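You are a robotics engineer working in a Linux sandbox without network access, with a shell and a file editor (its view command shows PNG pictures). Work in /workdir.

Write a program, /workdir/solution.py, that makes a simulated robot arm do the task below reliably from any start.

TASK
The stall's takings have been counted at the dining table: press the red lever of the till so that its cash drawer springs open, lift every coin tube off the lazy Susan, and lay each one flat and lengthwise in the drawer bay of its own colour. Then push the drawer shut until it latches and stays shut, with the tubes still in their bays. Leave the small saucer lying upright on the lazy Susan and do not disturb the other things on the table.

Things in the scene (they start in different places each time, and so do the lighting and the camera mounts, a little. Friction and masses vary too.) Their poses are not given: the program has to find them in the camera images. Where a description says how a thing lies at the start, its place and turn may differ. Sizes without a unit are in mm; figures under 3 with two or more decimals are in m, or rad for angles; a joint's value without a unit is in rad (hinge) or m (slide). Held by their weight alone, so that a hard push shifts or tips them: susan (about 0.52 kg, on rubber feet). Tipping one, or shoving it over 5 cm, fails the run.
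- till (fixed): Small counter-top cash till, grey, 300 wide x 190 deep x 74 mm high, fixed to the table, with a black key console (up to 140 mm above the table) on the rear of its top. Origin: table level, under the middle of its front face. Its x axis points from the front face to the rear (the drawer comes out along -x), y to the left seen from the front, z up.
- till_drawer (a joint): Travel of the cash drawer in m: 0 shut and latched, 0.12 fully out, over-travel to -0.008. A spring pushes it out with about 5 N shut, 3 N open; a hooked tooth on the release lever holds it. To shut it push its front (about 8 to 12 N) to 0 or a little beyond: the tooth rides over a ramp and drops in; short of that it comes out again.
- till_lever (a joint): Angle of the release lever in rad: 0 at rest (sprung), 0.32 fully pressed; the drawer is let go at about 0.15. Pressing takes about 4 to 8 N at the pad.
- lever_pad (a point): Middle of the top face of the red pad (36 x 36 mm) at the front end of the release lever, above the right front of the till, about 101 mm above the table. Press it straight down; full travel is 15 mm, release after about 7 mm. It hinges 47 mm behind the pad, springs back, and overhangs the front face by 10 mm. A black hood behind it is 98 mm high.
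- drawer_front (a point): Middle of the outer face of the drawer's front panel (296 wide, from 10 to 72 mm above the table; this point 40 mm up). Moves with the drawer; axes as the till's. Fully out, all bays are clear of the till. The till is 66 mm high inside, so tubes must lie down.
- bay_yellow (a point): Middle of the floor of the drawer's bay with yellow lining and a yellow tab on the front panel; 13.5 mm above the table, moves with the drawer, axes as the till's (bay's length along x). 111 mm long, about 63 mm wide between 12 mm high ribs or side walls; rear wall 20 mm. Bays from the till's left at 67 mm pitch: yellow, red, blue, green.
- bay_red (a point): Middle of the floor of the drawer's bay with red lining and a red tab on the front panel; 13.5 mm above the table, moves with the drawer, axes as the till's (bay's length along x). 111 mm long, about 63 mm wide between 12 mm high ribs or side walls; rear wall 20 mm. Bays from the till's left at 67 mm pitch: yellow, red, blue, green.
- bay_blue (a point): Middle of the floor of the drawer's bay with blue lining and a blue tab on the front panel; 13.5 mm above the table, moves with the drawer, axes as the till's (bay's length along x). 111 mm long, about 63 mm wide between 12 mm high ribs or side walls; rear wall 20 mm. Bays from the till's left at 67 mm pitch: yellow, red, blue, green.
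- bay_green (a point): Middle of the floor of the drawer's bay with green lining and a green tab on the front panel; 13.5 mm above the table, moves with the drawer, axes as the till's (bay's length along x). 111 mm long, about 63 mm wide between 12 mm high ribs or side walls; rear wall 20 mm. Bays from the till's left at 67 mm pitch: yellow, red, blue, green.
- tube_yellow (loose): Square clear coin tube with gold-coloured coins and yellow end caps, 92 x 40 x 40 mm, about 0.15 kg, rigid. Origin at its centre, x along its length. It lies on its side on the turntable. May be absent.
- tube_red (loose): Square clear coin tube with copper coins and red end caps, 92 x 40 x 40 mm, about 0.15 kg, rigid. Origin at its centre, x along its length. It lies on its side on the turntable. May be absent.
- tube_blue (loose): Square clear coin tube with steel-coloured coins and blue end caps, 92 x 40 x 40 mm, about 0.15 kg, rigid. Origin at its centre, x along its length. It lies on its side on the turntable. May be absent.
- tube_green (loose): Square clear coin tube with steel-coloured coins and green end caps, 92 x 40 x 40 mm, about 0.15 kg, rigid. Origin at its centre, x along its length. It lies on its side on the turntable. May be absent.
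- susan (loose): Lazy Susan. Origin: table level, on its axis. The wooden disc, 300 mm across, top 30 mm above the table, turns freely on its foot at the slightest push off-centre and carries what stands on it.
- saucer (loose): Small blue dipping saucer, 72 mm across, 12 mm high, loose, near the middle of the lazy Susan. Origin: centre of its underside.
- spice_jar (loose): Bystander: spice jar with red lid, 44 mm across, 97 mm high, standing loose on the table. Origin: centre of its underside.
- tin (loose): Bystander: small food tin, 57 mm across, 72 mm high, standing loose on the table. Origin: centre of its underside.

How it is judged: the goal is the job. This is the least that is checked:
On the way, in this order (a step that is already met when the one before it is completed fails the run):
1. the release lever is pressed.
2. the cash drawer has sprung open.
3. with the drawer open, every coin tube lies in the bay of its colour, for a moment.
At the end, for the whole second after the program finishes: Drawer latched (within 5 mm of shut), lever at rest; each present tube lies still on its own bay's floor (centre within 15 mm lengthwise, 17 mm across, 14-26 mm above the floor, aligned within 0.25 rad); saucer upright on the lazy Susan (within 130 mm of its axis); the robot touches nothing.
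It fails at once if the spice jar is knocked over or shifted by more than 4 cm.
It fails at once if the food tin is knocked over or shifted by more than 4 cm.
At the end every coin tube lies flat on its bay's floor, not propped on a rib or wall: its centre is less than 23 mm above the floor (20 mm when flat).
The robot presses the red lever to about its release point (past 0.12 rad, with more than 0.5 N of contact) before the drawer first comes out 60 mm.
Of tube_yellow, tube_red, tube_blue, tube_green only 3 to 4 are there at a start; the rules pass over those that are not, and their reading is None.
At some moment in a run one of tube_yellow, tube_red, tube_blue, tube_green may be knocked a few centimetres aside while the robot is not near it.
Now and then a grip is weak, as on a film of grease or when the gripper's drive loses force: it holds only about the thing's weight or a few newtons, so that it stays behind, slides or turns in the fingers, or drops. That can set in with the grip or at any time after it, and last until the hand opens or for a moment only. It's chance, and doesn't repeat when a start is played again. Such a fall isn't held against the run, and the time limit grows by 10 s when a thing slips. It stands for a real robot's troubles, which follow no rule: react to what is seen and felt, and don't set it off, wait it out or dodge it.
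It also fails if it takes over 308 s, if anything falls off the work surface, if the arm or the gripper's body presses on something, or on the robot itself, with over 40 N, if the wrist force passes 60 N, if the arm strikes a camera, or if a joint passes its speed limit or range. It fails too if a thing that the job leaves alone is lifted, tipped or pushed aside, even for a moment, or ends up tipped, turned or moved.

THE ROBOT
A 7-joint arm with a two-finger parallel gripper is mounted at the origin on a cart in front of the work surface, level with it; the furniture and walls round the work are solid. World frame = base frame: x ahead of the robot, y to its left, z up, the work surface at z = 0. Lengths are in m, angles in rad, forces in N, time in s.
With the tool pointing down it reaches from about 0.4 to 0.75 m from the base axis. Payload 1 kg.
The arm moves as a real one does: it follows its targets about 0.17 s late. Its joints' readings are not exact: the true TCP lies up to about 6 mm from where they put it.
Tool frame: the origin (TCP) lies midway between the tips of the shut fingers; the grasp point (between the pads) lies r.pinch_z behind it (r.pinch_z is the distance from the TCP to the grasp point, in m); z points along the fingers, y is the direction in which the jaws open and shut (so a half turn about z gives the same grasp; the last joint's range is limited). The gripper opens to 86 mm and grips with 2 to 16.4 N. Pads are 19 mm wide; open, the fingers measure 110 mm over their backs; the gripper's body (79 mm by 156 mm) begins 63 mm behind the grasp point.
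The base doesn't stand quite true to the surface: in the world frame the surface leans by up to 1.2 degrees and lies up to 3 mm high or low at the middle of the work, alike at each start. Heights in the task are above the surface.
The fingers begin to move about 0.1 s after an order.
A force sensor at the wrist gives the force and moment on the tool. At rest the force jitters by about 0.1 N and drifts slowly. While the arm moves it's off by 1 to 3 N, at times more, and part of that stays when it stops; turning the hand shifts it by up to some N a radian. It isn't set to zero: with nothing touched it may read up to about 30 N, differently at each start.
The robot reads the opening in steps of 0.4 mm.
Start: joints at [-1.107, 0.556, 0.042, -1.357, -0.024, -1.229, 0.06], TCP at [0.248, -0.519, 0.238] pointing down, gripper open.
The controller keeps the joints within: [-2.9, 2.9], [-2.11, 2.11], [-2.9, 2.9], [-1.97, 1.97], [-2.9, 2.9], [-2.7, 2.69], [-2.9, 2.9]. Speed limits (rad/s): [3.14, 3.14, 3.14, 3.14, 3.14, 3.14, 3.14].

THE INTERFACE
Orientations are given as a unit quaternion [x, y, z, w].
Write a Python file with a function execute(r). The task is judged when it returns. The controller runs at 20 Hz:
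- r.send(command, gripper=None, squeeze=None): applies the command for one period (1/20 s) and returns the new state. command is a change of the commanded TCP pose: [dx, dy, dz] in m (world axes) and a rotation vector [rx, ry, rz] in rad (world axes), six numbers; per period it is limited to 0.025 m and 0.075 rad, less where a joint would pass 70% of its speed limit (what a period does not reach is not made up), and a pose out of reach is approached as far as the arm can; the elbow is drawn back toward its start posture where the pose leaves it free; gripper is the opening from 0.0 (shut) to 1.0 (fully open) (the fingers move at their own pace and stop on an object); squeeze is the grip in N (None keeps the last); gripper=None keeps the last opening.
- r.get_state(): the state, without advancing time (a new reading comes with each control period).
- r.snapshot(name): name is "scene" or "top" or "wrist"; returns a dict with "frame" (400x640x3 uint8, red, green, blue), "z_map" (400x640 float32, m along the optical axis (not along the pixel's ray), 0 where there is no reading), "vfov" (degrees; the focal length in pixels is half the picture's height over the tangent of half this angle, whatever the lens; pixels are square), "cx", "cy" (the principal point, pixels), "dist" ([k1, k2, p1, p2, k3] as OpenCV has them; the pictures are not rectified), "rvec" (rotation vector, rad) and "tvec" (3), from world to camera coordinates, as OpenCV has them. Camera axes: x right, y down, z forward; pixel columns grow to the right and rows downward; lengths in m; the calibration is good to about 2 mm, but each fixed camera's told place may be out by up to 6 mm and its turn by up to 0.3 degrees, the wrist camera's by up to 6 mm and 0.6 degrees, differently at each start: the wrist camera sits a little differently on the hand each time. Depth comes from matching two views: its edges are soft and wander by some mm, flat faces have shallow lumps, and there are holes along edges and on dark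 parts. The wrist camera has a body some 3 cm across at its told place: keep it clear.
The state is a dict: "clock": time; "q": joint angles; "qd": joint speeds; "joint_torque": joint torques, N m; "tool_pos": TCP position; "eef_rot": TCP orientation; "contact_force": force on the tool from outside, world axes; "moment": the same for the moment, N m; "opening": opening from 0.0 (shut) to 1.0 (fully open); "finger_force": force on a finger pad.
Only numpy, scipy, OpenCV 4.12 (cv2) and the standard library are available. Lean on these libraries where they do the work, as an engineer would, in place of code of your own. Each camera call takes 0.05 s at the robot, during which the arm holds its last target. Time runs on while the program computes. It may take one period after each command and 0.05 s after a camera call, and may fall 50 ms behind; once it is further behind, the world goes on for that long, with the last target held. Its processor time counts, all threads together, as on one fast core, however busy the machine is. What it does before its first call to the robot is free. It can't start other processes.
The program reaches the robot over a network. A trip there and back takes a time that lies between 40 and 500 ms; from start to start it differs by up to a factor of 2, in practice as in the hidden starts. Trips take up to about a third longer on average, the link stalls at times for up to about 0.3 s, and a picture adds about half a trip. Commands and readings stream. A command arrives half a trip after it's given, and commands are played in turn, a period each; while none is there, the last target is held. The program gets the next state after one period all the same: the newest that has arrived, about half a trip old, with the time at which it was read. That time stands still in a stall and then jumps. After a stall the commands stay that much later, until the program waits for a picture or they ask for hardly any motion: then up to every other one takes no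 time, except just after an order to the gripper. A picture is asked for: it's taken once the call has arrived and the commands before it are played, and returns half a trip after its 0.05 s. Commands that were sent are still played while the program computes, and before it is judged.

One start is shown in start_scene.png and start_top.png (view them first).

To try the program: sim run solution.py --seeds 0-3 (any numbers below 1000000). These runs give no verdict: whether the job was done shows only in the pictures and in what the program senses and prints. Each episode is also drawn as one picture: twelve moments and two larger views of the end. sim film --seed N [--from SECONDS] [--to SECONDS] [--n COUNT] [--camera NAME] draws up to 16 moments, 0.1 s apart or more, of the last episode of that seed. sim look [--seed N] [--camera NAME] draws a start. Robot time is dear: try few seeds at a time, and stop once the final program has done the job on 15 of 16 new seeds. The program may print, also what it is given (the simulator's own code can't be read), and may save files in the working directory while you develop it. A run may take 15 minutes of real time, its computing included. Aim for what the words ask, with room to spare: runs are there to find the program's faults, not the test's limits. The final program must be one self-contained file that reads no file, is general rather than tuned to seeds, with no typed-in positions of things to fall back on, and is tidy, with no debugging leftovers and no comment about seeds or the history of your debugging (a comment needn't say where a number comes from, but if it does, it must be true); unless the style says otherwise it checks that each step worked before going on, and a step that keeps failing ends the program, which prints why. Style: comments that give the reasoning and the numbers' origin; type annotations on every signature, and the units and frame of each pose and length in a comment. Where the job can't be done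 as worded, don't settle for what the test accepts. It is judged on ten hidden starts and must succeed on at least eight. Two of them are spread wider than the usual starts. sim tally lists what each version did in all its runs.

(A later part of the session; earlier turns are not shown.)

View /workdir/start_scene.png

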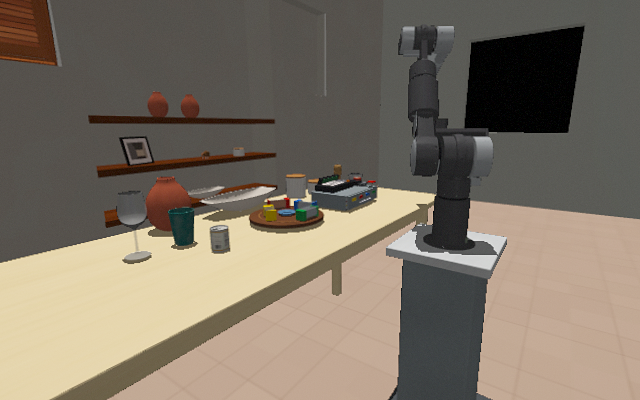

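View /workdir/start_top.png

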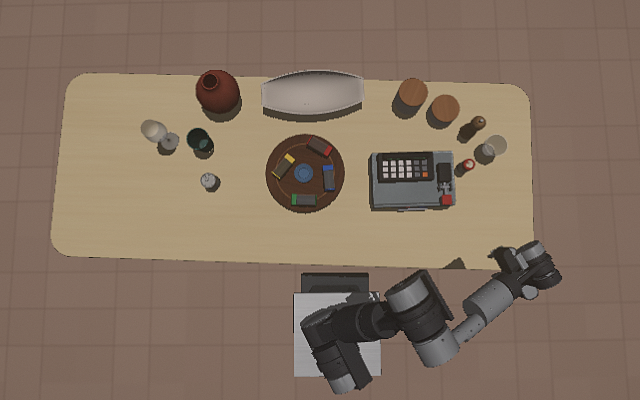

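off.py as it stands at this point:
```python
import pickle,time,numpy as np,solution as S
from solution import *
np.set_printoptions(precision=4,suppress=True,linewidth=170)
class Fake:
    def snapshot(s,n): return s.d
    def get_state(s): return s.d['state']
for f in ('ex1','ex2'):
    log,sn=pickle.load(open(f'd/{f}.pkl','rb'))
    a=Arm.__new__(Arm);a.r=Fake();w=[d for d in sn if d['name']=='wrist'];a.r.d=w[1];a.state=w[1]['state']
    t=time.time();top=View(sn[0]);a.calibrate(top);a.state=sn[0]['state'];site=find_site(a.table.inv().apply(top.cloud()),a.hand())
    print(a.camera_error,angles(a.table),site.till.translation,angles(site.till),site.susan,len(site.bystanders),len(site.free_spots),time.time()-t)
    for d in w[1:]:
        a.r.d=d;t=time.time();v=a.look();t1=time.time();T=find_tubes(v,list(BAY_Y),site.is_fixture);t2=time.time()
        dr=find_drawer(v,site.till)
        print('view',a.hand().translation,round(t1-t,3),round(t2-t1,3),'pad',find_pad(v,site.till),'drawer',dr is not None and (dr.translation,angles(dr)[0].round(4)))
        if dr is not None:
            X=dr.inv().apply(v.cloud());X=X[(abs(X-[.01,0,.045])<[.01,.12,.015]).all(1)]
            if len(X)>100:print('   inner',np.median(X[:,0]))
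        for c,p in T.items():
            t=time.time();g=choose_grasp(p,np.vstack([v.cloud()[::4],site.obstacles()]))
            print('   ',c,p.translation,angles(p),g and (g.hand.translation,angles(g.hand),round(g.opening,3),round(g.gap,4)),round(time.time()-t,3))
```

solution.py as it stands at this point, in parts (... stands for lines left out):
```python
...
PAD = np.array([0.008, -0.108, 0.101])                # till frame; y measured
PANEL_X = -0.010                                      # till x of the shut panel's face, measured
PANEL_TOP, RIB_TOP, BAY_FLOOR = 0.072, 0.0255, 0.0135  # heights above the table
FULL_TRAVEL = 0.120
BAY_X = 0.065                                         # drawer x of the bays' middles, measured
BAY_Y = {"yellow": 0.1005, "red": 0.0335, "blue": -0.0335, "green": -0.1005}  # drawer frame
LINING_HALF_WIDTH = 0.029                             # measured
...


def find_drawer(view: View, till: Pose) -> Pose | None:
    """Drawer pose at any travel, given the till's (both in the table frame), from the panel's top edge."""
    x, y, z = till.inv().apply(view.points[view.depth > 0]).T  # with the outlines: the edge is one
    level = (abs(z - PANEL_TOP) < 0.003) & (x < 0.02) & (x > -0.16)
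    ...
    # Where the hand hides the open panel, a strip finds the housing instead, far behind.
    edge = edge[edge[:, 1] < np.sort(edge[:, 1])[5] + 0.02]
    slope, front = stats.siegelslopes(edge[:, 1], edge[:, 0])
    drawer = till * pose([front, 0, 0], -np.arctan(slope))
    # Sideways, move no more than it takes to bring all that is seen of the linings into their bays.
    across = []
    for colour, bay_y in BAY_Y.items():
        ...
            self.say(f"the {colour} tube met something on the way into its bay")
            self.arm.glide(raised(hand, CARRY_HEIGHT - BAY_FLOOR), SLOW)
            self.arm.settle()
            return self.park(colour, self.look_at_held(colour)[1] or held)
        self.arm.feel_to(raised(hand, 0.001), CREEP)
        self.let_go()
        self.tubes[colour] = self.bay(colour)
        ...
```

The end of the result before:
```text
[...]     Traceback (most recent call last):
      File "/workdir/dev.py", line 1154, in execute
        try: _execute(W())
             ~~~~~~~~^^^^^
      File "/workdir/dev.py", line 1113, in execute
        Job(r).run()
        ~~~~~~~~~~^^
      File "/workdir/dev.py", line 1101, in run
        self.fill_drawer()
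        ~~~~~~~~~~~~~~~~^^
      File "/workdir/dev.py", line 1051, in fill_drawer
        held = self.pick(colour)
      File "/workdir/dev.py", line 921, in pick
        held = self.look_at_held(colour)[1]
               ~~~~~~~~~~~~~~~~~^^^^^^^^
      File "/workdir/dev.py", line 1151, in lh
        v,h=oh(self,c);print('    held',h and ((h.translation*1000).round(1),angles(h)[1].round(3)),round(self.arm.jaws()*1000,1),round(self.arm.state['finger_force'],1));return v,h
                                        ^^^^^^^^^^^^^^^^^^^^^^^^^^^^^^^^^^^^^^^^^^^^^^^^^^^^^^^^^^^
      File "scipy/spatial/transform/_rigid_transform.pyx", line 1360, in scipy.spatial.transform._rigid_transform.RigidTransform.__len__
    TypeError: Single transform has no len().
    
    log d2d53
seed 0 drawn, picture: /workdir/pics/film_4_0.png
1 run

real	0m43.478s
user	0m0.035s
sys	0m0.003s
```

```bash
cd /workdir; wc -l solution.py; python3 - <<'E'
s=open('solution.py').read()
s=s.replace("""    drawer = till * pose([front, 0, 0], -np.arctan(slope))
""","""    drawer = till * pose([front - 0.0015, 0, 0], -np.arctan(slope))  # the rounded edge reads 1.5 mm short
    # Of an open drawer the panel's inner face shows above the tubes, and is sharper than any edge.
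    face = drawer.inv().apply(view.cloud()) - [PANEL_THICKNESS, 0, 0.060]
    face = face[(abs(face) < [0.005, 0.14, 0.005]).all(axis=1)]
    if len(face) > 200 and np.ptp(face[:, 1]) > 0.12:
        slope, offset = np.polyfit(face[:, 1], face[:, 0], 1)
        drawer = drawer * pose([offset, 0, 0], -np.arctan(slope))
""")
s=s.replace("from the panel's top edge.","from its front panel.")
s=s.replace("""FULL_TRAVEL = 0.120
""","""PANEL_THICKNESS = 0.0095                              # measured
FULL_TRAVEL = 0.120
""")
s=s.replace("""            return self.park(colour, self.look_at_held(colour)[1] or held)
""","""            now = self.look_at_held(colour)[1]
            return self.park(colour, held if now is None else now)
""")
open('solution.py','w').write(s)
E
sed -i "s/h and ((h.tr/h is not None and ((h.tr/" harness.txt
python3 off.py | grep -E "drawer \(|inner" | tail -5
cat solution.py harness.txt > dev.py; time sim run dev.py --seeds 0
```

```text
1116 solution.py
view [0.423  0.3    0.2003] 0.02 0.026 pad [0.4412 0.1783 0.1013] drawer (array([0.3246, 0.3103, 0.    ]), np.float64(-0.1786))
   inner 0.009352190371294533
view [0.403  0.3029 0.1306] 0.02 0.029 pad [0.4418 0.1788 0.1013] drawer (array([0.325 , 0.3105, 0.    ]), np.float64(-0.1816))
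   inner 0.00930482424980622
view [0.3047 0.3193 0.1312] 0.016 0.021 pad None drawer (array([0.3239, 0.3105, 0.    ]), np.float64(-0.1771))
seed 0: ran (139.0 s, 2.78 s of it while the program computed)
  peaks (forces smoothed over 0.04 s; joint_speed as a share of its limit): {'wrist_N': 12.26, 'joint_speed': 0.39}
  printed:
    cam [-2.6 -2.1  2.7] delay 0.27 till [0.451 0.291 0.   ] -0.17 susan [ 0.63 -0.09  0.  ]
       9.8 s  tubes on the lazy Susan: yellow, red, blue
      23.3 s  pressed the lever: the drawer is 120 mm out
        grasp [ 0.572 -0.03   0.05 ] [ 0.82 -0.01  0.01] hand [ 0.82 -0.01  0.01] shift 0 open 60 gap 10.0 stretch 0.578
        held (array([ 0.4, -0.3,  2. ]), np.float64(-0.002)) 40.1 16.3
        held (array([ 0.4, -0.4,  2.1]), np.float64(0.0)) 40.1 16.3
      52.5 s  the yellow tube is in its bay
        grasp [ 0.558 -0.168  0.05 ] [ 2.69 -0.01  0.  ] hand [-0.46  0.01 -0.  ] shift 0 open 60 gap 10.0 stretch 0.589
        held (array([ 0.5, -0.1,  1.9]), np.float64(-0.001)) 40.1 16.4
        held (array([ 0.3, -0.2,  2. ]), np.float64(-0.004)) 40.1 16.4
      84.5 s  the red tube is in its bay
        grasp [ 0.705 -0.047  0.05 ] [ 0.24 -0.01  0.  ] hand [ 0.24 -0.01  0.  ] shift 0 open 60 gap 10.0 stretch 0.709
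        held (array([0.4, 0.2, 1.9]), np.float64(-0.0)) 40.1 16.4
        held (array([ 0.3, -0. ,  2.1]), np.float64(-0.001)) 40.1 16.4
     112.6 s  the blue tube is in its bay
        in bay yellow [-10.   -3.6  -0.5] -0.012 [-0.003  0.002]
        in bay red [-0.4 -1.4 -0.5] 0.002 [ 0.001 -0.   ]
        in bay blue [-0.1 -0.4 -0.5] -0.002 [-0.005 -0.002]
     137.5 s  pushed the drawer: it is 2 mm out
    Done: the tubes are in their bays and the drawer is latched.
    log d2d53
seed 0 drawn, picture: /workdir/pics/film_5_0.png
1 run

real	2m7.387s
user	0m0.033s
sys	0m0.009s
```

View /workdir/pics/film_5_0.png

```bash
cd /workdir; cat > show.py <<'E'
import pickle,sys,cv2,numpy as np
log,sn=pickle.load(open(f'd/{sys.argv[1]}.pkl','rb'))
a=float(sys.argv[2]) if len(sys.argv)>2 else 0;b=float(sys.argv[3]) if len(sys.argv)>3 else 999
ims=[]
for d in sn:
    if a<=d['state']['clock']<=b:
        im=cv2.resize(d['frame'][...,::-1],(400,250),interpolation=cv2.INTER_AREA);im=cv2.convertScaleAbs(im,alpha=1.3);cv2.putText(im,f"{d['state']['clock']:.1f}",(5,20),0,.6,(0,255,255),2);ims.append(im)
while len(ims)%4: ims.append(ims[0]*0)
cv2.imwrite('m.png',np.vstack([np.hstack(ims[i:i+4]) for i in range(0,len(ims),4)]))
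E
cat > tr.py <<'E'
import pickle,sys,numpy as np
np.set_printoptions(precision=1,suppress=True,linewidth=170)
log,sn=pickle.load(open(f'd/{sys.argv[1]}.pkl','rb'));f0=None
for c,g,s in log[::int(sys.argv[4])]:
    if float(sys.argv[2])<=s['clock']<=float(sys.argv[3]):
        if f0 is None:f0=s['contact_force']
        print(f"{s['clock']:.2f}",np.array(c[:3])*1000,s['tool_pos']*1000,'F',s['contact_force']-f0,f"g {g*86:.0f} {s['opening']*86:.1f} ff {s['finger_force']:.1f} qd {abs(s['qd']).max():.3f} q3 {s['q'][2]:.2f} q4 {s['q'][3]:.2f}")
E
python3 show.py d2d53; python3 tr.py d2d53 26 53 5; python3 tr.py d2d53 124 137 5
```

View /workdir/m.png

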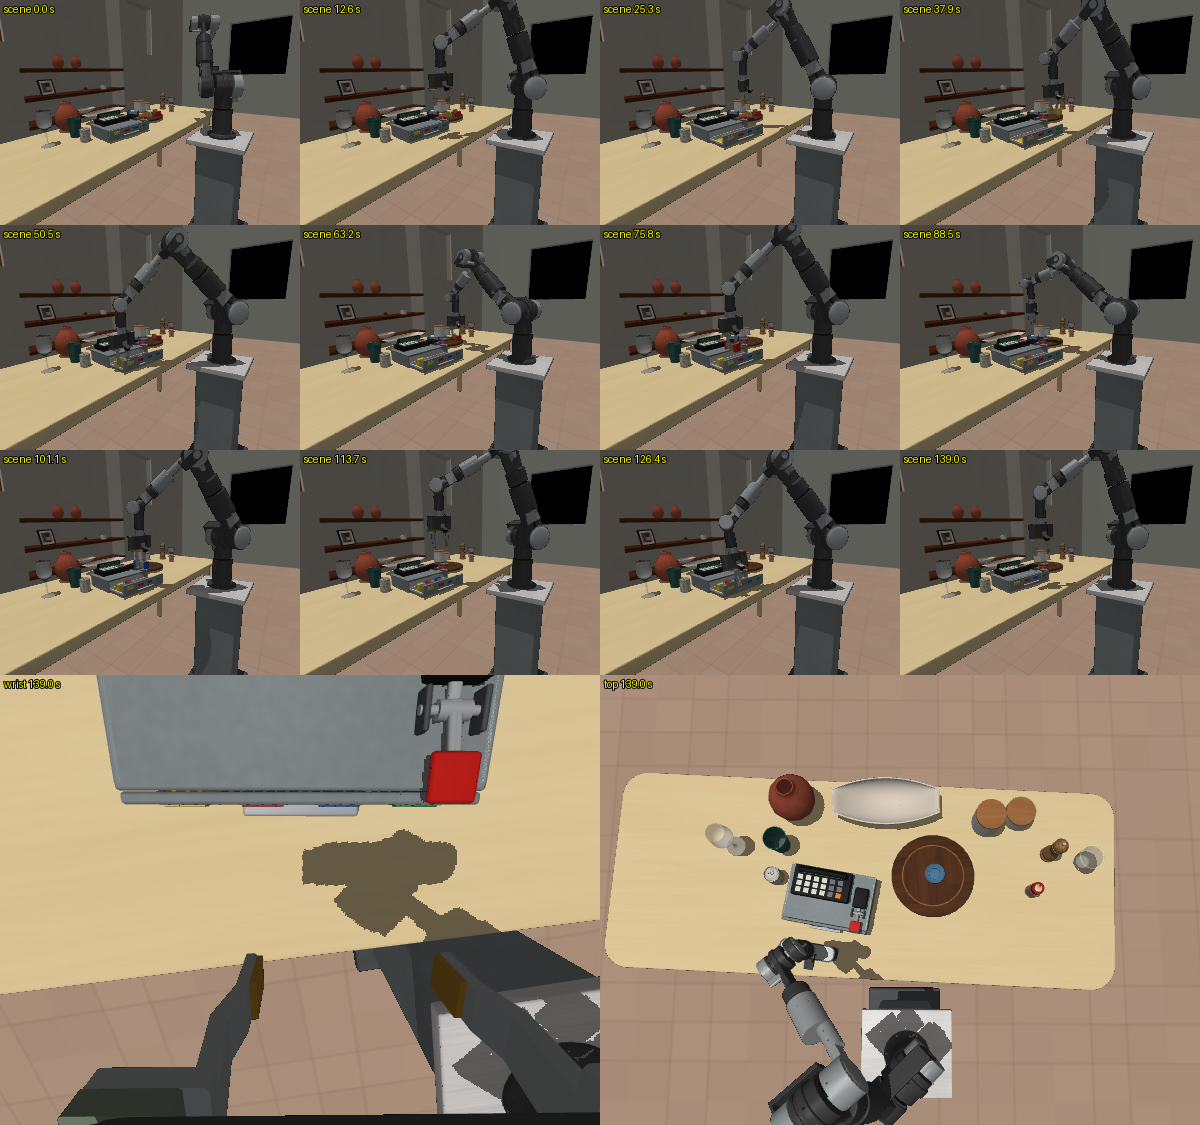

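```text
26.07 [0. 0. 0.] [563.9 -29.2 133. ] F [0. 0. 0.] g 86 85.9 ff 0.0 qd 0.206 q3 0.10 q4 -1.55
26.32 [0. 0. 0.] [569.2 -31.  134.3] F [-0.   0.4 -0.6] g 86 85.9 ff 0.0 qd 0.037 q3 0.10 q4 -1.54
26.56 [0. 0. 0.] [570.4 -31.4 134.6] F [-0.   0.8 -0.4] g 86 85.9 ff 0.0 qd 0.051 q3 0.10 q4 -1.54
26.82 [0. 0. 0.] [570.2 -32.  134.8] F [-0.   0.4 -0.3] g 86 85.9 ff 0.0 qd 0.034 q3 0.09 q4 -1.53
26.92 [0. 0. 0.] [570.2 -31.9 134.8] F [ 0.   0.3 -0.4] g 86 85.9 ff 0.0 qd 0.032 q3 0.09 q4 -1.53
27.32 [0. 0. 0.] [570.1 -31.7 134.8] F [ 0.3  0.5 -0.3] g 86 85.9 ff 0.0 qd 0.024 q3 0.08 q4 -1.53
27.57 [0. 0. 0.] [570.1 -31.8 134.8] F [ 0.2  0.3 -0.3] g 86 85.9 ff 0.0 qd 0.021 q3 0.07 q4 -1.53
27.82 [0. 0. 0.] [570.1 -31.8 134.8] F [ 0.2  0.4 -0.4] g 86 85.9 ff 0.0 qd 0.019 q3 0.07 q4 -1.52
28.42 [ 0.   0.  -0.9] [570.1 -31.8 134.9] F [-0.1  0.5 -0.2] g 60 85.9 ff 0.0 qd 0.010 q3 0.06 q4 -1.52
28.82 [ 0.1  0.2 -6.8] [570.1 -31.8 134.8] F [-0.1  0.3 -0.4] g 60 85.9 ff 0.0 qd 0.006 q3 0.05 q4 -1.52
29.07 [ 0.1  0.1 -2.6] [574.  -31.5 122.9] F [0.9 0.3 0.6] g 60 60.6 ff 0.0 qd 0.218 q3 0.05 q4 -1.53
29.32 [0. 0. 0.] [571.1 -30.1  91.4] F [0.6 0.2 0.2] g 60 59.9 ff 0.0 qd 0.174 q3 0.05 q4 -1.55
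29.57 [0. 0. 0.] [571.5 -30.8  83.2] F [-0.2  0.7 -0.3] g 60 59.9 ff 0.0 qd 0.017 q3 0.05 q4 -1.56
29.83 [-0.   0.  -0.2] [571.3 -30.5  82.5] F [ 0.1  0.9 -0.3] g 60 59.9 ff 0.0 qd 0.011 q3 0.04 q4 -1.56
30.07 [-0.   0.  -1.7] [570.9 -30.4  82.1] F [ 0.2  0.7 -0.1] g 60 59.9 ff 0.0 qd 0.011 q3 0.04 q4 -1.56
30.15 [-0.   0.  -1.3] [570.9 -30.4  81.8] F [-0.1  0.6  0.1] g 60 59.9 ff 0.0 qd 0.020 q3 0.04 q4 -1.56
30.57 [0. 0. 0.] [571.3 -30.2  72.2] F [ 0.4 -0.1 -0.2] g 60 59.9 ff 0.0 qd 0.058 q3 0.04 q4 -1.56
30.82 [0. 0. 0.] [570.8 -30.   66.5] F [0.2 0.6 0.1] g 60 59.9 ff 0.0 qd 0.019 q3 0.03 q4 -1.56
31.07 [ 0.   0.  -0.6] [570.9 -30.1  65.9] F [0.1 0.4 0.2] g 60 59.9 ff 0.0 qd 0.008 q3 0.03 q4 -1.56
31.32 [ 0.   0.  -1.8] [570.6 -30.1  65.6] F [0.3 0.5 0.1] g 60 59.9 ff 0.0 qd 0.008 q3 0.03 q4 -1.56
31.57 [ 0.   0.  -1.2] [571.4 -30.1  62.9] F [0.  0.5 0.3] g 60 59.9 ff 0.0 qd 0.054 q3 0.03 q4 -1.56
31.82 [0. 0. 0.] [571.2 -30.   54.6] F [0.6 0.7 0.1] g 60 59.9 ff 0.0 qd 0.067 q3 0.03 q4 -1.57
32.08 [0. 0. 0.] [571.1 -30.   48.7] F [ 0.3  0.8 -0. ] g 60 59.9 ff 0.0 qd 0.019 q3 0.03 q4 -1.57
32.33 [0. 0. 0.] [571.2 -30.   48.1] F [ 0.1  0.6 -0. ] g 0 59.9 ff 0.0 qd 0.006 q3 0.02 q4 -1.57
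32.57 [0. 0. 0.] [571. -30.  48.] F [0.1 0.6 0. ] g 0 44.4 ff 0.0 qd 0.005 q3 0.02 q4 -1.57
32.83 [-0.  -0.   0.5] [571.  -30.1  47.9] F [0.3 0.4 0.5] g 0 40.1 ff 16.3 qd 0.004 q3 0.02 q4 -1.57
33.06 [-0.  -0.   3.6] [571.  -30.1  48. ] F [0.2 0.4 0.4] g 0 40.1 ff 16.3 qd 0.005 q3 0.02 q4 -1.57
33.33 [-0.  -0.   0.5] [567.1 -29.6  55.9] F [ 0.9  0.4 -2.4] g 0 40.1 ff 16.3 qd 0.136 q3 0.02 q4 -1.57
33.58 [0. 0. 0.] [570.7 -30.4  71.2] F [ 0.4  0.7 -2. ] g 0 40.1 ff 16.3 qd 0.033 q3 0.02 q4 -1.56
33.82 [0. 0. 0.] [570.8 -30.2  72.5] F [ 0.5  0.5 -2. ] g 0 40.1 ff 16.3 qd 0.006 q3 0.02 q4 -1.56
34.42 [-0.1  0.   6.7] [570.6 -30.1  73.8] F [ 0.1  0.2 -2.5] g 0 40.1 ff 16.3 qd 0.061 q3 0.02 q4 -1.55
34.67 [-0.   0.   5.7] [570.8 -30.2  94.2] F [ 0.3  1.  -1.5] g 0 40.1 ff 16.3 qd 0.272 q3 0.02 q4 -1.54
34.92 [-1.   0.5 -0. ] [571.4 -30.5 127.2] F [-0.2  1.4 -1.9] g 0 40.1 ff 16.3 qd 0.196 q3 0.02 q4 -1.51
35.17 [-4.   2.2 -0. ] [570.4 -29.7 136.3] F [ 0.4 -0.4 -2.1] g 0 40.1 ff 16.3 qd 0.132 q3 0.02 q4 -1.51
35.42 [-6.5  3.6 -0. ] [555.4 -21.1 136.4] F [-0.1 -0.2 -2.2] g 0 40.1 ff 16.3 qd 0.379 q3 -0.01 q4 -1.55
35.67 [-8.1  4.4 -0. ] [528.6  -5.4 136.9] F [ 0.4  0.7 -1.6] g 0 40.1 ff 16.3 qd 0.612 q3 -0.05 q4 -1.63
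35.92 [-8.4  4.6 -0. ] [491.9  15.4 137.2] F [ 0.1  0.8 -1.5] g 0 40.1 ff 16.3 qd 0.778 q3 -0.11 q4 -1.74
36.17 [-7.6  4.2 -0. ] [450.7  38.6 137.5] F [-0.2  1.4 -2.5] g 0 40.1 ff 16.3 qd 0.831 q3 -0.18 q4 -1.84
36.42 [-5.6  3.1 -0. ] [409.6  61.5 137.6] F [-0.7  1.9 -2.3] g 0 40.1 ff 16.3 qd 0.711 q3 -0.29 q4 -1.92
36.67 [-2.9  1.6 -0. ] [379.5  79.7 139.9] F [ 0.7  1.3 -2.5] g 0 40.1 ff 16.3 qd 0.809 q3 -0.47 q4 -1.95
36.92 [0.1 0.3 0. ] [359.3  91.5 139.2] F [ 0.9  2.1 -2.3] g 0 40.1 ff 16.3 qd 0.459 q3 -0.63 q4 -1.96
37.16 [0.6 3.3 0. ] [352.5  94.  137.9] F [ 0.4  1.4 -1.7] g 0 40.1 ff 16.3 qd 0.078 q3 -0.69 q4 -1.96
37.42 [1.1 5.9 0. ] [348.8 101.7 134.6] F [ 0.5  1.2 -2.2] g 0 40.1 ff 16.3 qd 0.166 q3 -0.70 q4 -1.96
37.67 [1.4 7.9 0. ] [355.8 125.4 135.5] F [ 0.4  0.9 -1.6] g 0 40.1 ff 16.3 qd 0.273 q3 -0.69 q4 -1.92
37.92 [1.7 9.2 0. ] [363.2 159.4 136.2] F [ 0.3  0.9 -1.3] g 0 40.1 ff 16.3 qd 0.346 q3 -0.69 q4 -1.87
38.15 [1.7 9.6 0. ] [370.5 199.9 136.1] F [-0.1  1.7 -1.9] g 0 40.1 ff 16.3 qd 0.393 q3 -0.68 q4 -1.80
38.42 [1.6 9.  0. ] [379.4 253.  135.5] F [ 0.3  0.6 -1.1] g 0 40.1 ff 16.3 qd 0.456 q3 -0.65 q4 -1.70
38.67 [1.4 7.6 0. ] [387.2 297.7 135.2] F [ 0.4  2.1 -3. ] g 0 40.1 ff 16.3 qd 0.437 q3 -0.59 q4 -1.61
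38.92 [1.  5.4 0. ] [394.3 338.6 134.8] F [ 0.7  1.5 -1.6] g 0 40.1 ff 16.3 qd 0.363 q3 -0.53 q4 -1.53
39.17 [0.5 2.7 0. ] [397.6 372.6 134.3] F [-0.5  2.6 -2.5] g 0 40.1 ff 16.3 qd 0.270 q3 -0.48 q4 -1.46
39.42 [0. 0. 0.] [402.9 391.  135.5] F [ 0.3  1.5 -1.7] g 0 40.1 ff 16.3 qd 0.181 q3 -0.43 q4 -1.41
39.67 [0. 0. 0.] [403.9 395.2 132.2] F [ 0.4  1.7 -2.3] g 0 40.1 ff 16.3 qd 0.152 q3 -0.39 q4 -1.41
39.92 [0. 0. 0.] [406.3 398.2 136.6] F [ 0.8  1.9 -1.8] g 0 40.1 ff 16.3 qd 0.130 q3 -0.35 q4 -1.41
40.17 [0. 0. 0.] [405.2 397.2 136.4] F [ 0.7  1.9 -2.1] g 0 40.1 ff 16.3 qd 0.118 q3 -0.32 q4 -1.42
40.42 [0. 0. 0.] [405.  397.1 136.3] F [ 0.5  1.8 -2.1] g 0 40.1 ff 16.3 qd 0.109 q3 -0.29 q4 -1.43
40.67 [0. 0. 0.] [404.9 397.  136.3] F [ 0.6  1.9 -2.2] g 0 40.1 ff 16.3 qd 0.100 q3 -0.27 q4 -1.44
40.91 [0. 0. 0.] [404.9 397.  136.3] F [ 0.6  1.9 -2.1] g 0 40.1 ff 16.3 qd 0.092 q3 -0.25 q4 -1.44
41.17 [0. 0. 0.] [404.9 397.  136.3] F [ 0.5  2.  -2. ] g 0 40.1 ff 16.3 qd 0.082 q3 -0.22 q4 -1.45
41.42 [0. 0. 0.] [404.9 397.  136.3] F [ 0.5  1.9 -2.1] g 0 40.1 ff 16.3 qd 0.077 q3 -0.20 q4 -1.46
41.67 [0. 0. 0.] [404.9 397.  136.3] F [ 0.7  1.9 -2.2] g 0 40.1 ff 16.3 qd 0.071 q3 -0.19 q4 -1.46
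41.92 [ 0.   0.  -5.2] [405.2 397.2 135.7] F [ 0.5  1.3 -1.6] g 0 40.1 ff 16.3 qd 0.066 q3 -0.17 q4 -1.47
42.17 [0. 0. 0.] [406.1 398.3 122.2] F [ 1.6  1.3 -1.8] g 0 40.1 ff 16.3 qd 0.163 q3 -0.15 q4 -1.49
42.42 [0. 0. 0.] [405.1 397.2 108. ] F [ 0.4  1.6 -2.1] g 0 40.1 ff 16.3 qd 0.048 q3 -0.14 q4 -1.50
42.67 [0. 0. 0.] [404.9 397.1 105.9] F [ 0.7  1.5 -1.8] g 0 40.1 ff 16.3 qd 0.046 q3 -0.12 q4 -1.51
42.92 [0. 0. 0.] [404.6 396.6 104.1] F [ 0.5  1.7 -1.9] g 0 40.1 ff 16.3 qd 0.042 q3 -0.11 q4 -1.51
43.17 [0. 0. 0.] [404.9 396.9 105.1] F [ 0.9  2.  -1.9] g 0 40.1 ff 16.3 qd 0.038 q3 -0.10 q4 -1.51
43.42 [0. 0. 0.] [405.  397.1 106.2] F [ 0.5  1.8 -2.1] g 0 40.1 ff 16.3 qd 0.035 q3 -0.09 q4 -1.52
43.67 [0. 0. 0.] [405.  397.1 106.3] F [ 0.5  1.8 -2. ] g 0 40.1 ff 16.3 qd 0.033 q3 -0.09 q4 -1.52
43.88 [0. 0. 0.] [405.  397.1 106.4] F [ 0.5  1.7 -2. ] g 0 40.1 ff 16.3 qd 0.030 q3 -0.08 q4 -1.52
44.17 [0. 0. 0.] [405.  397.1 106.4] F [ 0.6  1.9 -2. ] g 0 40.1 ff 16.3 qd 0.021 q3 -0.07 q4 -1.52
44.42 [0. 0. 0.] [405.  397.1 106.4] F [ 0.3  1.7 -2. ] g 0 40.1 ff 16.3 qd 0.025 q3 -0.07 q4 -1.52
45.07 [ 0.1 -0.  -0.6] [405.3 397.4 106.1] F [ 0.5  1.6 -1.9] g 0 40.1 ff 16.3 qd 0.042 q3 -0.06 q4 -1.53
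45.32 [0. 0. 0.] [406.6 397.6 104.3] F [ 0.5  1.8 -2. ] g 0 40.1 ff 16.3 qd 0.028 q3 -0.05 q4 -1.53
45.56 [0. 0. 0.] [406.1 397.  101. ] F [ 0.3  1.3 -2. ] g 0 40.1 ff 16.3 qd 0.016 q3 -0.05 q4 -1.53
45.81 [0. 0. 0.] [406.  396.8 100.1] F [ 0.4  1.6 -1.8] g 0 40.1 ff 16.3 qd 0.017 q3 -0.05 q4 -1.54
46.07 [0. 0. 0.] [405.8 396.7  99.5] F [ 0.4  1.8 -2.1] g 0 40.1 ff 16.3 qd 0.016 q3 -0.04 q4 -1.54
46.33 [0. 0. 0.] [405.7 396.5  98.9] F [ 0.5  1.7 -2. ] g 0 40.1 ff 16.3 qd 0.016 q3 -0.04 q4 -1.54
46.57 [ 0.   0.  -0.6] [405.6 396.4  98.4] F [ 0.3  1.8 -1.7] g 0 40.1 ff 16.3 qd 0.012 q3 -0.03 q4 -1.54
46.82 [ 0.   0.  -1.8] [405.7 396.5  97.9] F [ 0.3  1.6 -1.8] g 0 40.1 ff 16.3 qd 0.043 q3 -0.03 q4 -1.54
47.07 [0. 0. 0.] [407.2 398.1  94. ] F [ 0.3  1.8 -1.5] g 0 40.1 ff 16.3 qd 0.078 q3 -0.03 q4 -1.55
47.32 [0. 0. 0.] [406.5 397.3  88.4] F [ 0.5  1.9 -1.7] g 0 40.1 ff 16.3 qd 0.010 q3 -0.03 q4 -1.55
47.58 [-0.  -0.  -1.8] [406.3 397.2  87.4] F [ 0.4  1.7 -1.8] g 0 40.1 ff 16.3 qd 0.007 q3 -0.02 q4 -1.55
47.82 [-0.  -0.  -3.5] [406.5 397.3  84.5] F [ 0.9  1.6 -1.8] g 0 40.1 ff 16.3 qd 0.063 q3 -0.02 q4 -1.56
48.06 [-0.  -0.  -3.3] [406.2 397.   72.1] F [ 0.9  2.  -2.2] g 0 40.1 ff 16.3 qd 0.128 q3 -0.02 q4 -1.56
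48.31 [-0.  -0.  -1.3] [406.1 396.8  54.9] F [ 0.7  1.4 -1.8] g 0 40.1 ff 16.3 qd 0.127 q3 -0.02 q4 -1.57
48.58 [0. 0. 0.] [405.9 396.6  41.4] F [ 0.2  1.5 -1.8] g 0 40.1 ff 16.3 qd 0.058 q3 -0.02 q4 -1.58
48.82 [0. 0. 0.] [406.1 396.8  38.9] F [ 0.7  1.8 -1.9] g 0 40.1 ff 16.3 qd 0.007 q3 -0.01 q4 -1.58
49.07 [ 0.   0.  -0.7] [406.1 396.8  38.7] F [ 0.8  1.8 -1.6] g 0 40.1 ff 16.3 qd 0.005 q3 -0.01 q4 -1.58
49.32 [ 0.   0.  -0.7] [406.1 396.8  36.8] F [ 0.7  2.1 -1.3] g 0 40.1 ff 16.3 qd 0.029 q3 -0.01 q4 -1.58
49.57 [0. 0. 0.] [406.  396.7  33.1] F [ 0.4  1.7 -1.8] g 0 40.1 ff 16.3 qd 0.019 q3 -0.01 q4 -1.58
49.81 [0. 0. 0.] [406.2 396.8  32.2] F [ 0.7  1.6 -2. ] g 0 40.1 ff 16.3 qd 0.003 q3 -0.01 q4 -1.58
50.07 [0. 0. 0.] [406.2 396.8  32.1] F [ 0.6  1.7 -2. ] g 49 40.1 ff 16.3 qd 0.003 q3 -0.01 q4 -1.59
50.32 [0. 0. 0.] [406.5 397.1  32.4] F [ 0.7  1.8 -0.1] g 49 49.1 ff 0.0 qd 0.007 q3 -0.01 q4 -1.58
50.58 [-0.   0.   4.8] [406.2 396.8  32.1] F [ 0.7  1.7 -0.3] g 49 49.1 ff 0.0 qd 0.005 q3 -0.01 q4 -1.59
50.73 [-0.   0.   8.2] [405.2 395.8  32.3] F [ 1.2  2.5 -0.1] g 49 49.1 ff 0.0 qd 0.142 q3 -0.01 q4 -1.59
51.07 [-0.  0.  1.] [404.2 394.8  64.3] F [-0.2  1.4 -1.1] g 49 49.1 ff 0.0 qd 0.262 q3 -0.01 q4 -1.57
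51.32 [0. 0. 0.] [406.5 397.1  96.1] F [1.  1.2 0.8] g 49 49.1 ff 0.0 qd 0.146 q3 -0.01 q4 -1.55
51.58 [0. 0. 0.] [405.6 396.4 101.2] F [ 0.8  1.9 -0.3] g 49 49.1 ff 0.0 qd 0.010 q3 -0.01 q4 -1.55
51.82 [0. 0. 0.] [405.7 396.6 101.8] F [ 0.7  1.5 -0.3] g 86 49.1 ff 0.0 qd 0.004 q3 -0.01 q4 -1.55
52.07 [0. 0. 0.] [405.8 396.8 102.1] F [ 0.7  1.7 -0.3] g 86 78.0 ff 0.0 qd 0.003 q3 -0.01 q4 -1.55
52.33 [0. 0. 0.] [405.9 396.8 102.2] F [ 0.5  1.5 -0.6] g 86 85.9 ff 0.0 qd 0.004 q3 -0.00 q4 -1.55
52.88 [-0.   0.   5.1] [405.6 396.6 102.8] F [ 0.7  2.  -0.5] g 86 85.9 ff 0.0 qd 0.053 q3 -0.00 q4 -1.55
124.03 [-1.1  2.  -1.9] [358.7 282.  200.2] F [0. 0. 0.] g 0 85.9 ff 0.0 qd 0.007 q3 -0.06 q4 -1.78
124.28 [-3.9  7.2 -7. ] [357.3 285.  196.4] F [-0.6  0.3  0.6] g 0 46.6 ff 0.0 qd 0.135 q3 -0.06 q4 -1.78
124.53 [-4.2  7.7 -7.5] [343.2 311.3 171.1] F [0.5 0.1 1.5] g 0 4.3 ff 0.0 qd 0.345 q3 -0.02 q4 -1.76
124.78 [-1.8  3.3 -3.2] [320.9 351.3 132.3] F [ 0.8 -0.4 -0.7] g 0 0.4 ff 0.0 qd 0.367 q3 0.04 q4 -1.72
125.03 [0. 0. 0.] [305.8 376.5 107.3] F [0.2 0.2 0.1] g 0 0.4 ff 0.0 qd 0.117 q3 0.08 q4 -1.69
125.28 [0. 0. 0.] [304.8 380.2 104.9] F [-0.1 -0.   0.7] g 0 0.4 ff 0.0 qd 0.009 q3 0.08 q4 -1.68
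125.53 [ 0.   0.  -1.6] [304.6 380.5 104.6] F [0.1 0.1 0.7] g 0 0.4 ff 0.0 qd 0.005 q3 0.08 q4 -1.68
125.78 [ 0.   0.  -3.3] [305.2 381.5 100.8] F [0.2 0.1 1.1] g 0 0.4 ff 0.0 qd 0.087 q3 0.08 q4 -1.68
126.03 [ 0.   0.  -3.8] [305.5 382.   87.5] F [-0.1 -0.4  1.3] g 0 0.4 ff 0.0 qd 0.148 q3 0.08 q4 -1.69
126.29 [ 0.   0.  -2.8] [304.8 381.   68.3] F [ 0.9 -0.1  0.8] g 0 0.4 ff 0.0 qd 0.154 q3 0.08 q4 -1.70
126.53 [ 0.   0.  -0.7] [304.6 380.6  52.8] F [ 0.4 -0.2  0.6] g 0 0.4 ff 0.0 qd 0.104 q3 0.08 q4 -1.71
126.78 [0. 0. 0.] [304.5 380.5  44.9] F [ 0.2 -0.3  0.3] g 0 0.4 ff 0.0 qd 0.024 q3 0.08 q4 -1.71
127.03 [ 0.1 -0.   0. ] [304.6 380.8  44.1] F [ 0.1 -0.2  0.6] g 0 0.4 ff 0.0 qd 0.001 q3 0.08 q4 -1.71
127.24 [ 0.7 -0.1  0. ] [304.6 380.7  43.9] F [ 0.1 -0.1  0.5] g 0 0.4 ff 0.0 qd 0.002 q3 0.08 q4 -1.71
127.53 [ 1.3 -0.2  0. ] [304.7 380.8  43.5] F [-0.  -0.2  0.7] g 0 0.4 ff 0.0 qd 0.005 q3 0.08 q4 -1.71
127.78 [ 1.8 -0.3  0. ] [309.  378.9  43. ] F [-0.1 -0.4  0.5] g 0 0.4 ff 0.0 qd 0.047 q3 0.08 q4 -1.71
128.04 [ 2.3 -0.4  0. ] [319.2 377.6  43.7] F [0.1 0.3 0.7] g 0 0.4 ff 0.0 qd 0.055 q3 0.07 q4 -1.70
128.28 [ 2.6 -0.5  0. ] [326.6 376.3  43.6] F [-4.4  0.3  1.1] g 0 0.4 ff 2.1 qd 0.095 q3 0.06 q4 -1.69
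128.53 [ 2.8 -0.5  0. ] [339.4 373.9  43.4] F [-4.5  1.1 -0.9] g 0 0.4 ff 2.0 qd 0.073 q3 0.05 q4 -1.68
128.78 [ 2.9 -0.5  0. ] [354.1 371.2  43.5] F [-4.4  0.  -2.7] g 0 0.4 ff 1.9 qd 0.077 q3 0.03 q4 -1.67
129.03 [ 2.8 -0.5  0. ] [368.5 368.7  43.8] F [-4.8  0.1 -3.1] g 0 0.4 ff 2.0 qd 0.077 q3 0.02 q4 -1.65
129.28 [ 2.6 -0.5  0. ] [382.4 366.2  43.9] F [-3.9 -0.3 -3.5] g 0 0.4 ff 2.2 qd 0.076 q3 0.01 q4 -1.64
129.53 [ 2.2 -0.4  0. ] [395.5 363.9  44. ] F [-4.8 -0.6 -4.3] g 0 0.4 ff 2.4 qd 0.069 q3 -0.00 q4 -1.63
129.78 [ 1.7 -0.3  0. ] [407.1 361.7  43.9] F [-4.7 -0.7 -4.2] g 0 0.4 ff 2.5 qd 0.060 q3 -0.01 q4 -1.62
130.03 [ 1.2 -0.2  0. ] [416.7 360.   43.7] F [-5.5 -0.9 -4.8] g 0 0.4 ff 2.6 qd 0.049 q3 -0.02 q4 -1.61
130.28 [ 0.6 -0.1  0. ] [423.9 358.6  43.7] F [-5.4 -0.3 -4.5] g 0 0.4 ff 2.8 qd 0.021 q3 -0.02 q4 -1.60
130.53 [ 0. -0.  0.] [427.2 358.   43.6] F [-6.9 -0.1 -3.5] g 0 0.4 ff 3.3 qd 0.018 q3 -0.03 q4 -1.60
130.78 [ 0.2 -0.   0. ] [428.7 357.8  43.6] F [-6.8 -0.2 -4. ] g 0 0.4 ff 3.4 qd 0.007 q3 -0.03 q4 -1.60
131.03 [ 0.4 -0.1  0. ] [429.9 357.6  43.6] F [-6.9  1.  -4.6] g 0 0.4 ff 3.5 qd 0.009 q3 -0.03 q4 -1.60
131.28 [ 0.5 -0.1  0. ] [432.1 357.2  43.6] F [-7.2  1.6 -5. ] g 0 0.4 ff 3.6 qd 0.014 q3 -0.03 q4 -1.60
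131.53 [ 0.6 -0.1  0. ] [435.2 356.6  43.6] F [-7.   2.5 -5.9] g 0 0.4 ff 3.8 qd 0.023 q3 -0.03 q4 -1.59
131.78 [ 0.6 -0.1  0. ] [438.2 356.1  43.7] F [-6.6  2.4 -6.4] g 0 0.4 ff 3.4 qd 0.036 q3 -0.02 q4 -1.59
132.03 [ 0.5 -0.1  0. ] [441.6 355.5  43.7] F [-6.2  2.1 -6.2] g 0 0.4 ff 3.2 qd 0.023 q3 -0.02 q4 -1.58
132.27 [ 0.3 -0.1  0. ] [445.  354.8  44. ] F [-5.4  1.7 -5.2] g 0 0.4 ff 2.7 qd 0.029 q3 -0.02 q4 -1.57
132.53 [ 0.1 -0.   0. ] [447.6 354.3  44.5] F [-5.3  1.6 -4.7] g 0 0.4 ff 2.8 qd 0.014 q3 -0.02 q4 -1.57
132.78 [0. 0. 0.] [448.8 354.1  44.5] F [-5.4  1.7 -4.9] g 0 0.4 ff 2.8 qd 0.007 q3 -0.02 q4 -1.57
133.03 [0. 0. 0.] [449.  354.   44.5] F [-5.5  1.7 -4.8] g 0 0.4 ff 2.8 qd 0.003 q3 -0.02 q4 -1.57
133.28 [-1.3  0.2 -0. ] [449.1 354.   44.5] F [-5.4  1.6 -4.5] g 0 0.4 ff 2.8 qd 0.003 q3 -0.01 q4 -1.57
133.53 [-1.7  0.3 -0.1] [449.3 354.   44.5] F [-5.3  1.2 -3.3] g 0 0.4 ff 2.7 qd 0.052 q3 -0.02 q4 -1.57
133.78 [-0.8  0.1 -0. ] [443.7 355.6  44.2] F [ 0.4  0.6 -0.1] g 0 0.4 ff 0.0 qd 0.116 q3 -0.02 q4 -1.59
134.03 [-0.  -0.   4.8] [432.6 357.9  44.1] F [-0.2  0.4  0.1] g 0 0.4 ff 0.0 qd 0.049 q3 -0.02 q4 -1.61
134.28 [-0. -0.  9.] [428.5 357.4  51.3] F [ 0.5  0.1 -0. ] g 0 0.4 ff 0.0 qd 0.213 q3 -0.02 q4 -1.61
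134.53 [-0. -0.  3.] [427.7 356.4  87.5] F [-0.4  0.5  0.6] g 0 0.4 ff 0.0 qd 0.355 q3 -0.02 q4 -1.59
134.76 [0. 0. 0.] [428.  357.2 117.9] F [-0.1 -0.5  1.5] g 0 0.4 ff 0.0 qd 0.164 q3 -0.02 q4 -1.57
135.03 [0. 0. 0.] [428.3 356.6 123.8] F [-0.   0.   0.3] g 0 0.4 ff 0.0 qd 0.010 q3 -0.02 q4 -1.56
135.28 [-0.  -0.1  4.5] [428.5 357.1 124.5] F [ 0.2 -0.1  0.2] g 86 0.4 ff 0.0 qd 0.022 q3 -0.02 q4 -1.56
135.53 [-0.1 -0.1  8.3] [427.7 357.2 134.1] F [-0.4 -1.  -0.2] g 86 29.2 ff 0.0 qd 0.228 q3 -0.01 q4 -1.55
135.79 [-0.  -0.   2.8] [428.7 357.  171.4] F [0.7 0.4 0.2] g 86 76.5 ff 0.0 qd 0.347 q3 -0.01 q4 -1.51
136.03 [-4.3 -4.6 -0. ] [428.6 356.7 196.8] F [0.6 0.3 1. ] g 86 85.9 ff 0.0 qd 0.086 q3 -0.01 q4 -1.48
136.29 [-6.8 -7.2 -0.1] [417.1 345.4 200.1] F [ 0.5  0.7 -0. ] g 86 85.9 ff 0.0 qd 0.439 q3 -0.01 q4 -1.53
136.53 [-3.2 -3.4 -0. ] [389.6 313.9 201.2] F [0.7 0.6 0.7] g 86 85.9 ff 0.0 qd 0.535 q3 -0.04 q4 -1.65
136.78 [0. 0. 0.] [365.5 288.  201.8] F [-0.1 -0.3  1. ] g 86 85.9 ff 0.0 qd 0.216 q3 -0.06 q4 -1.75
```

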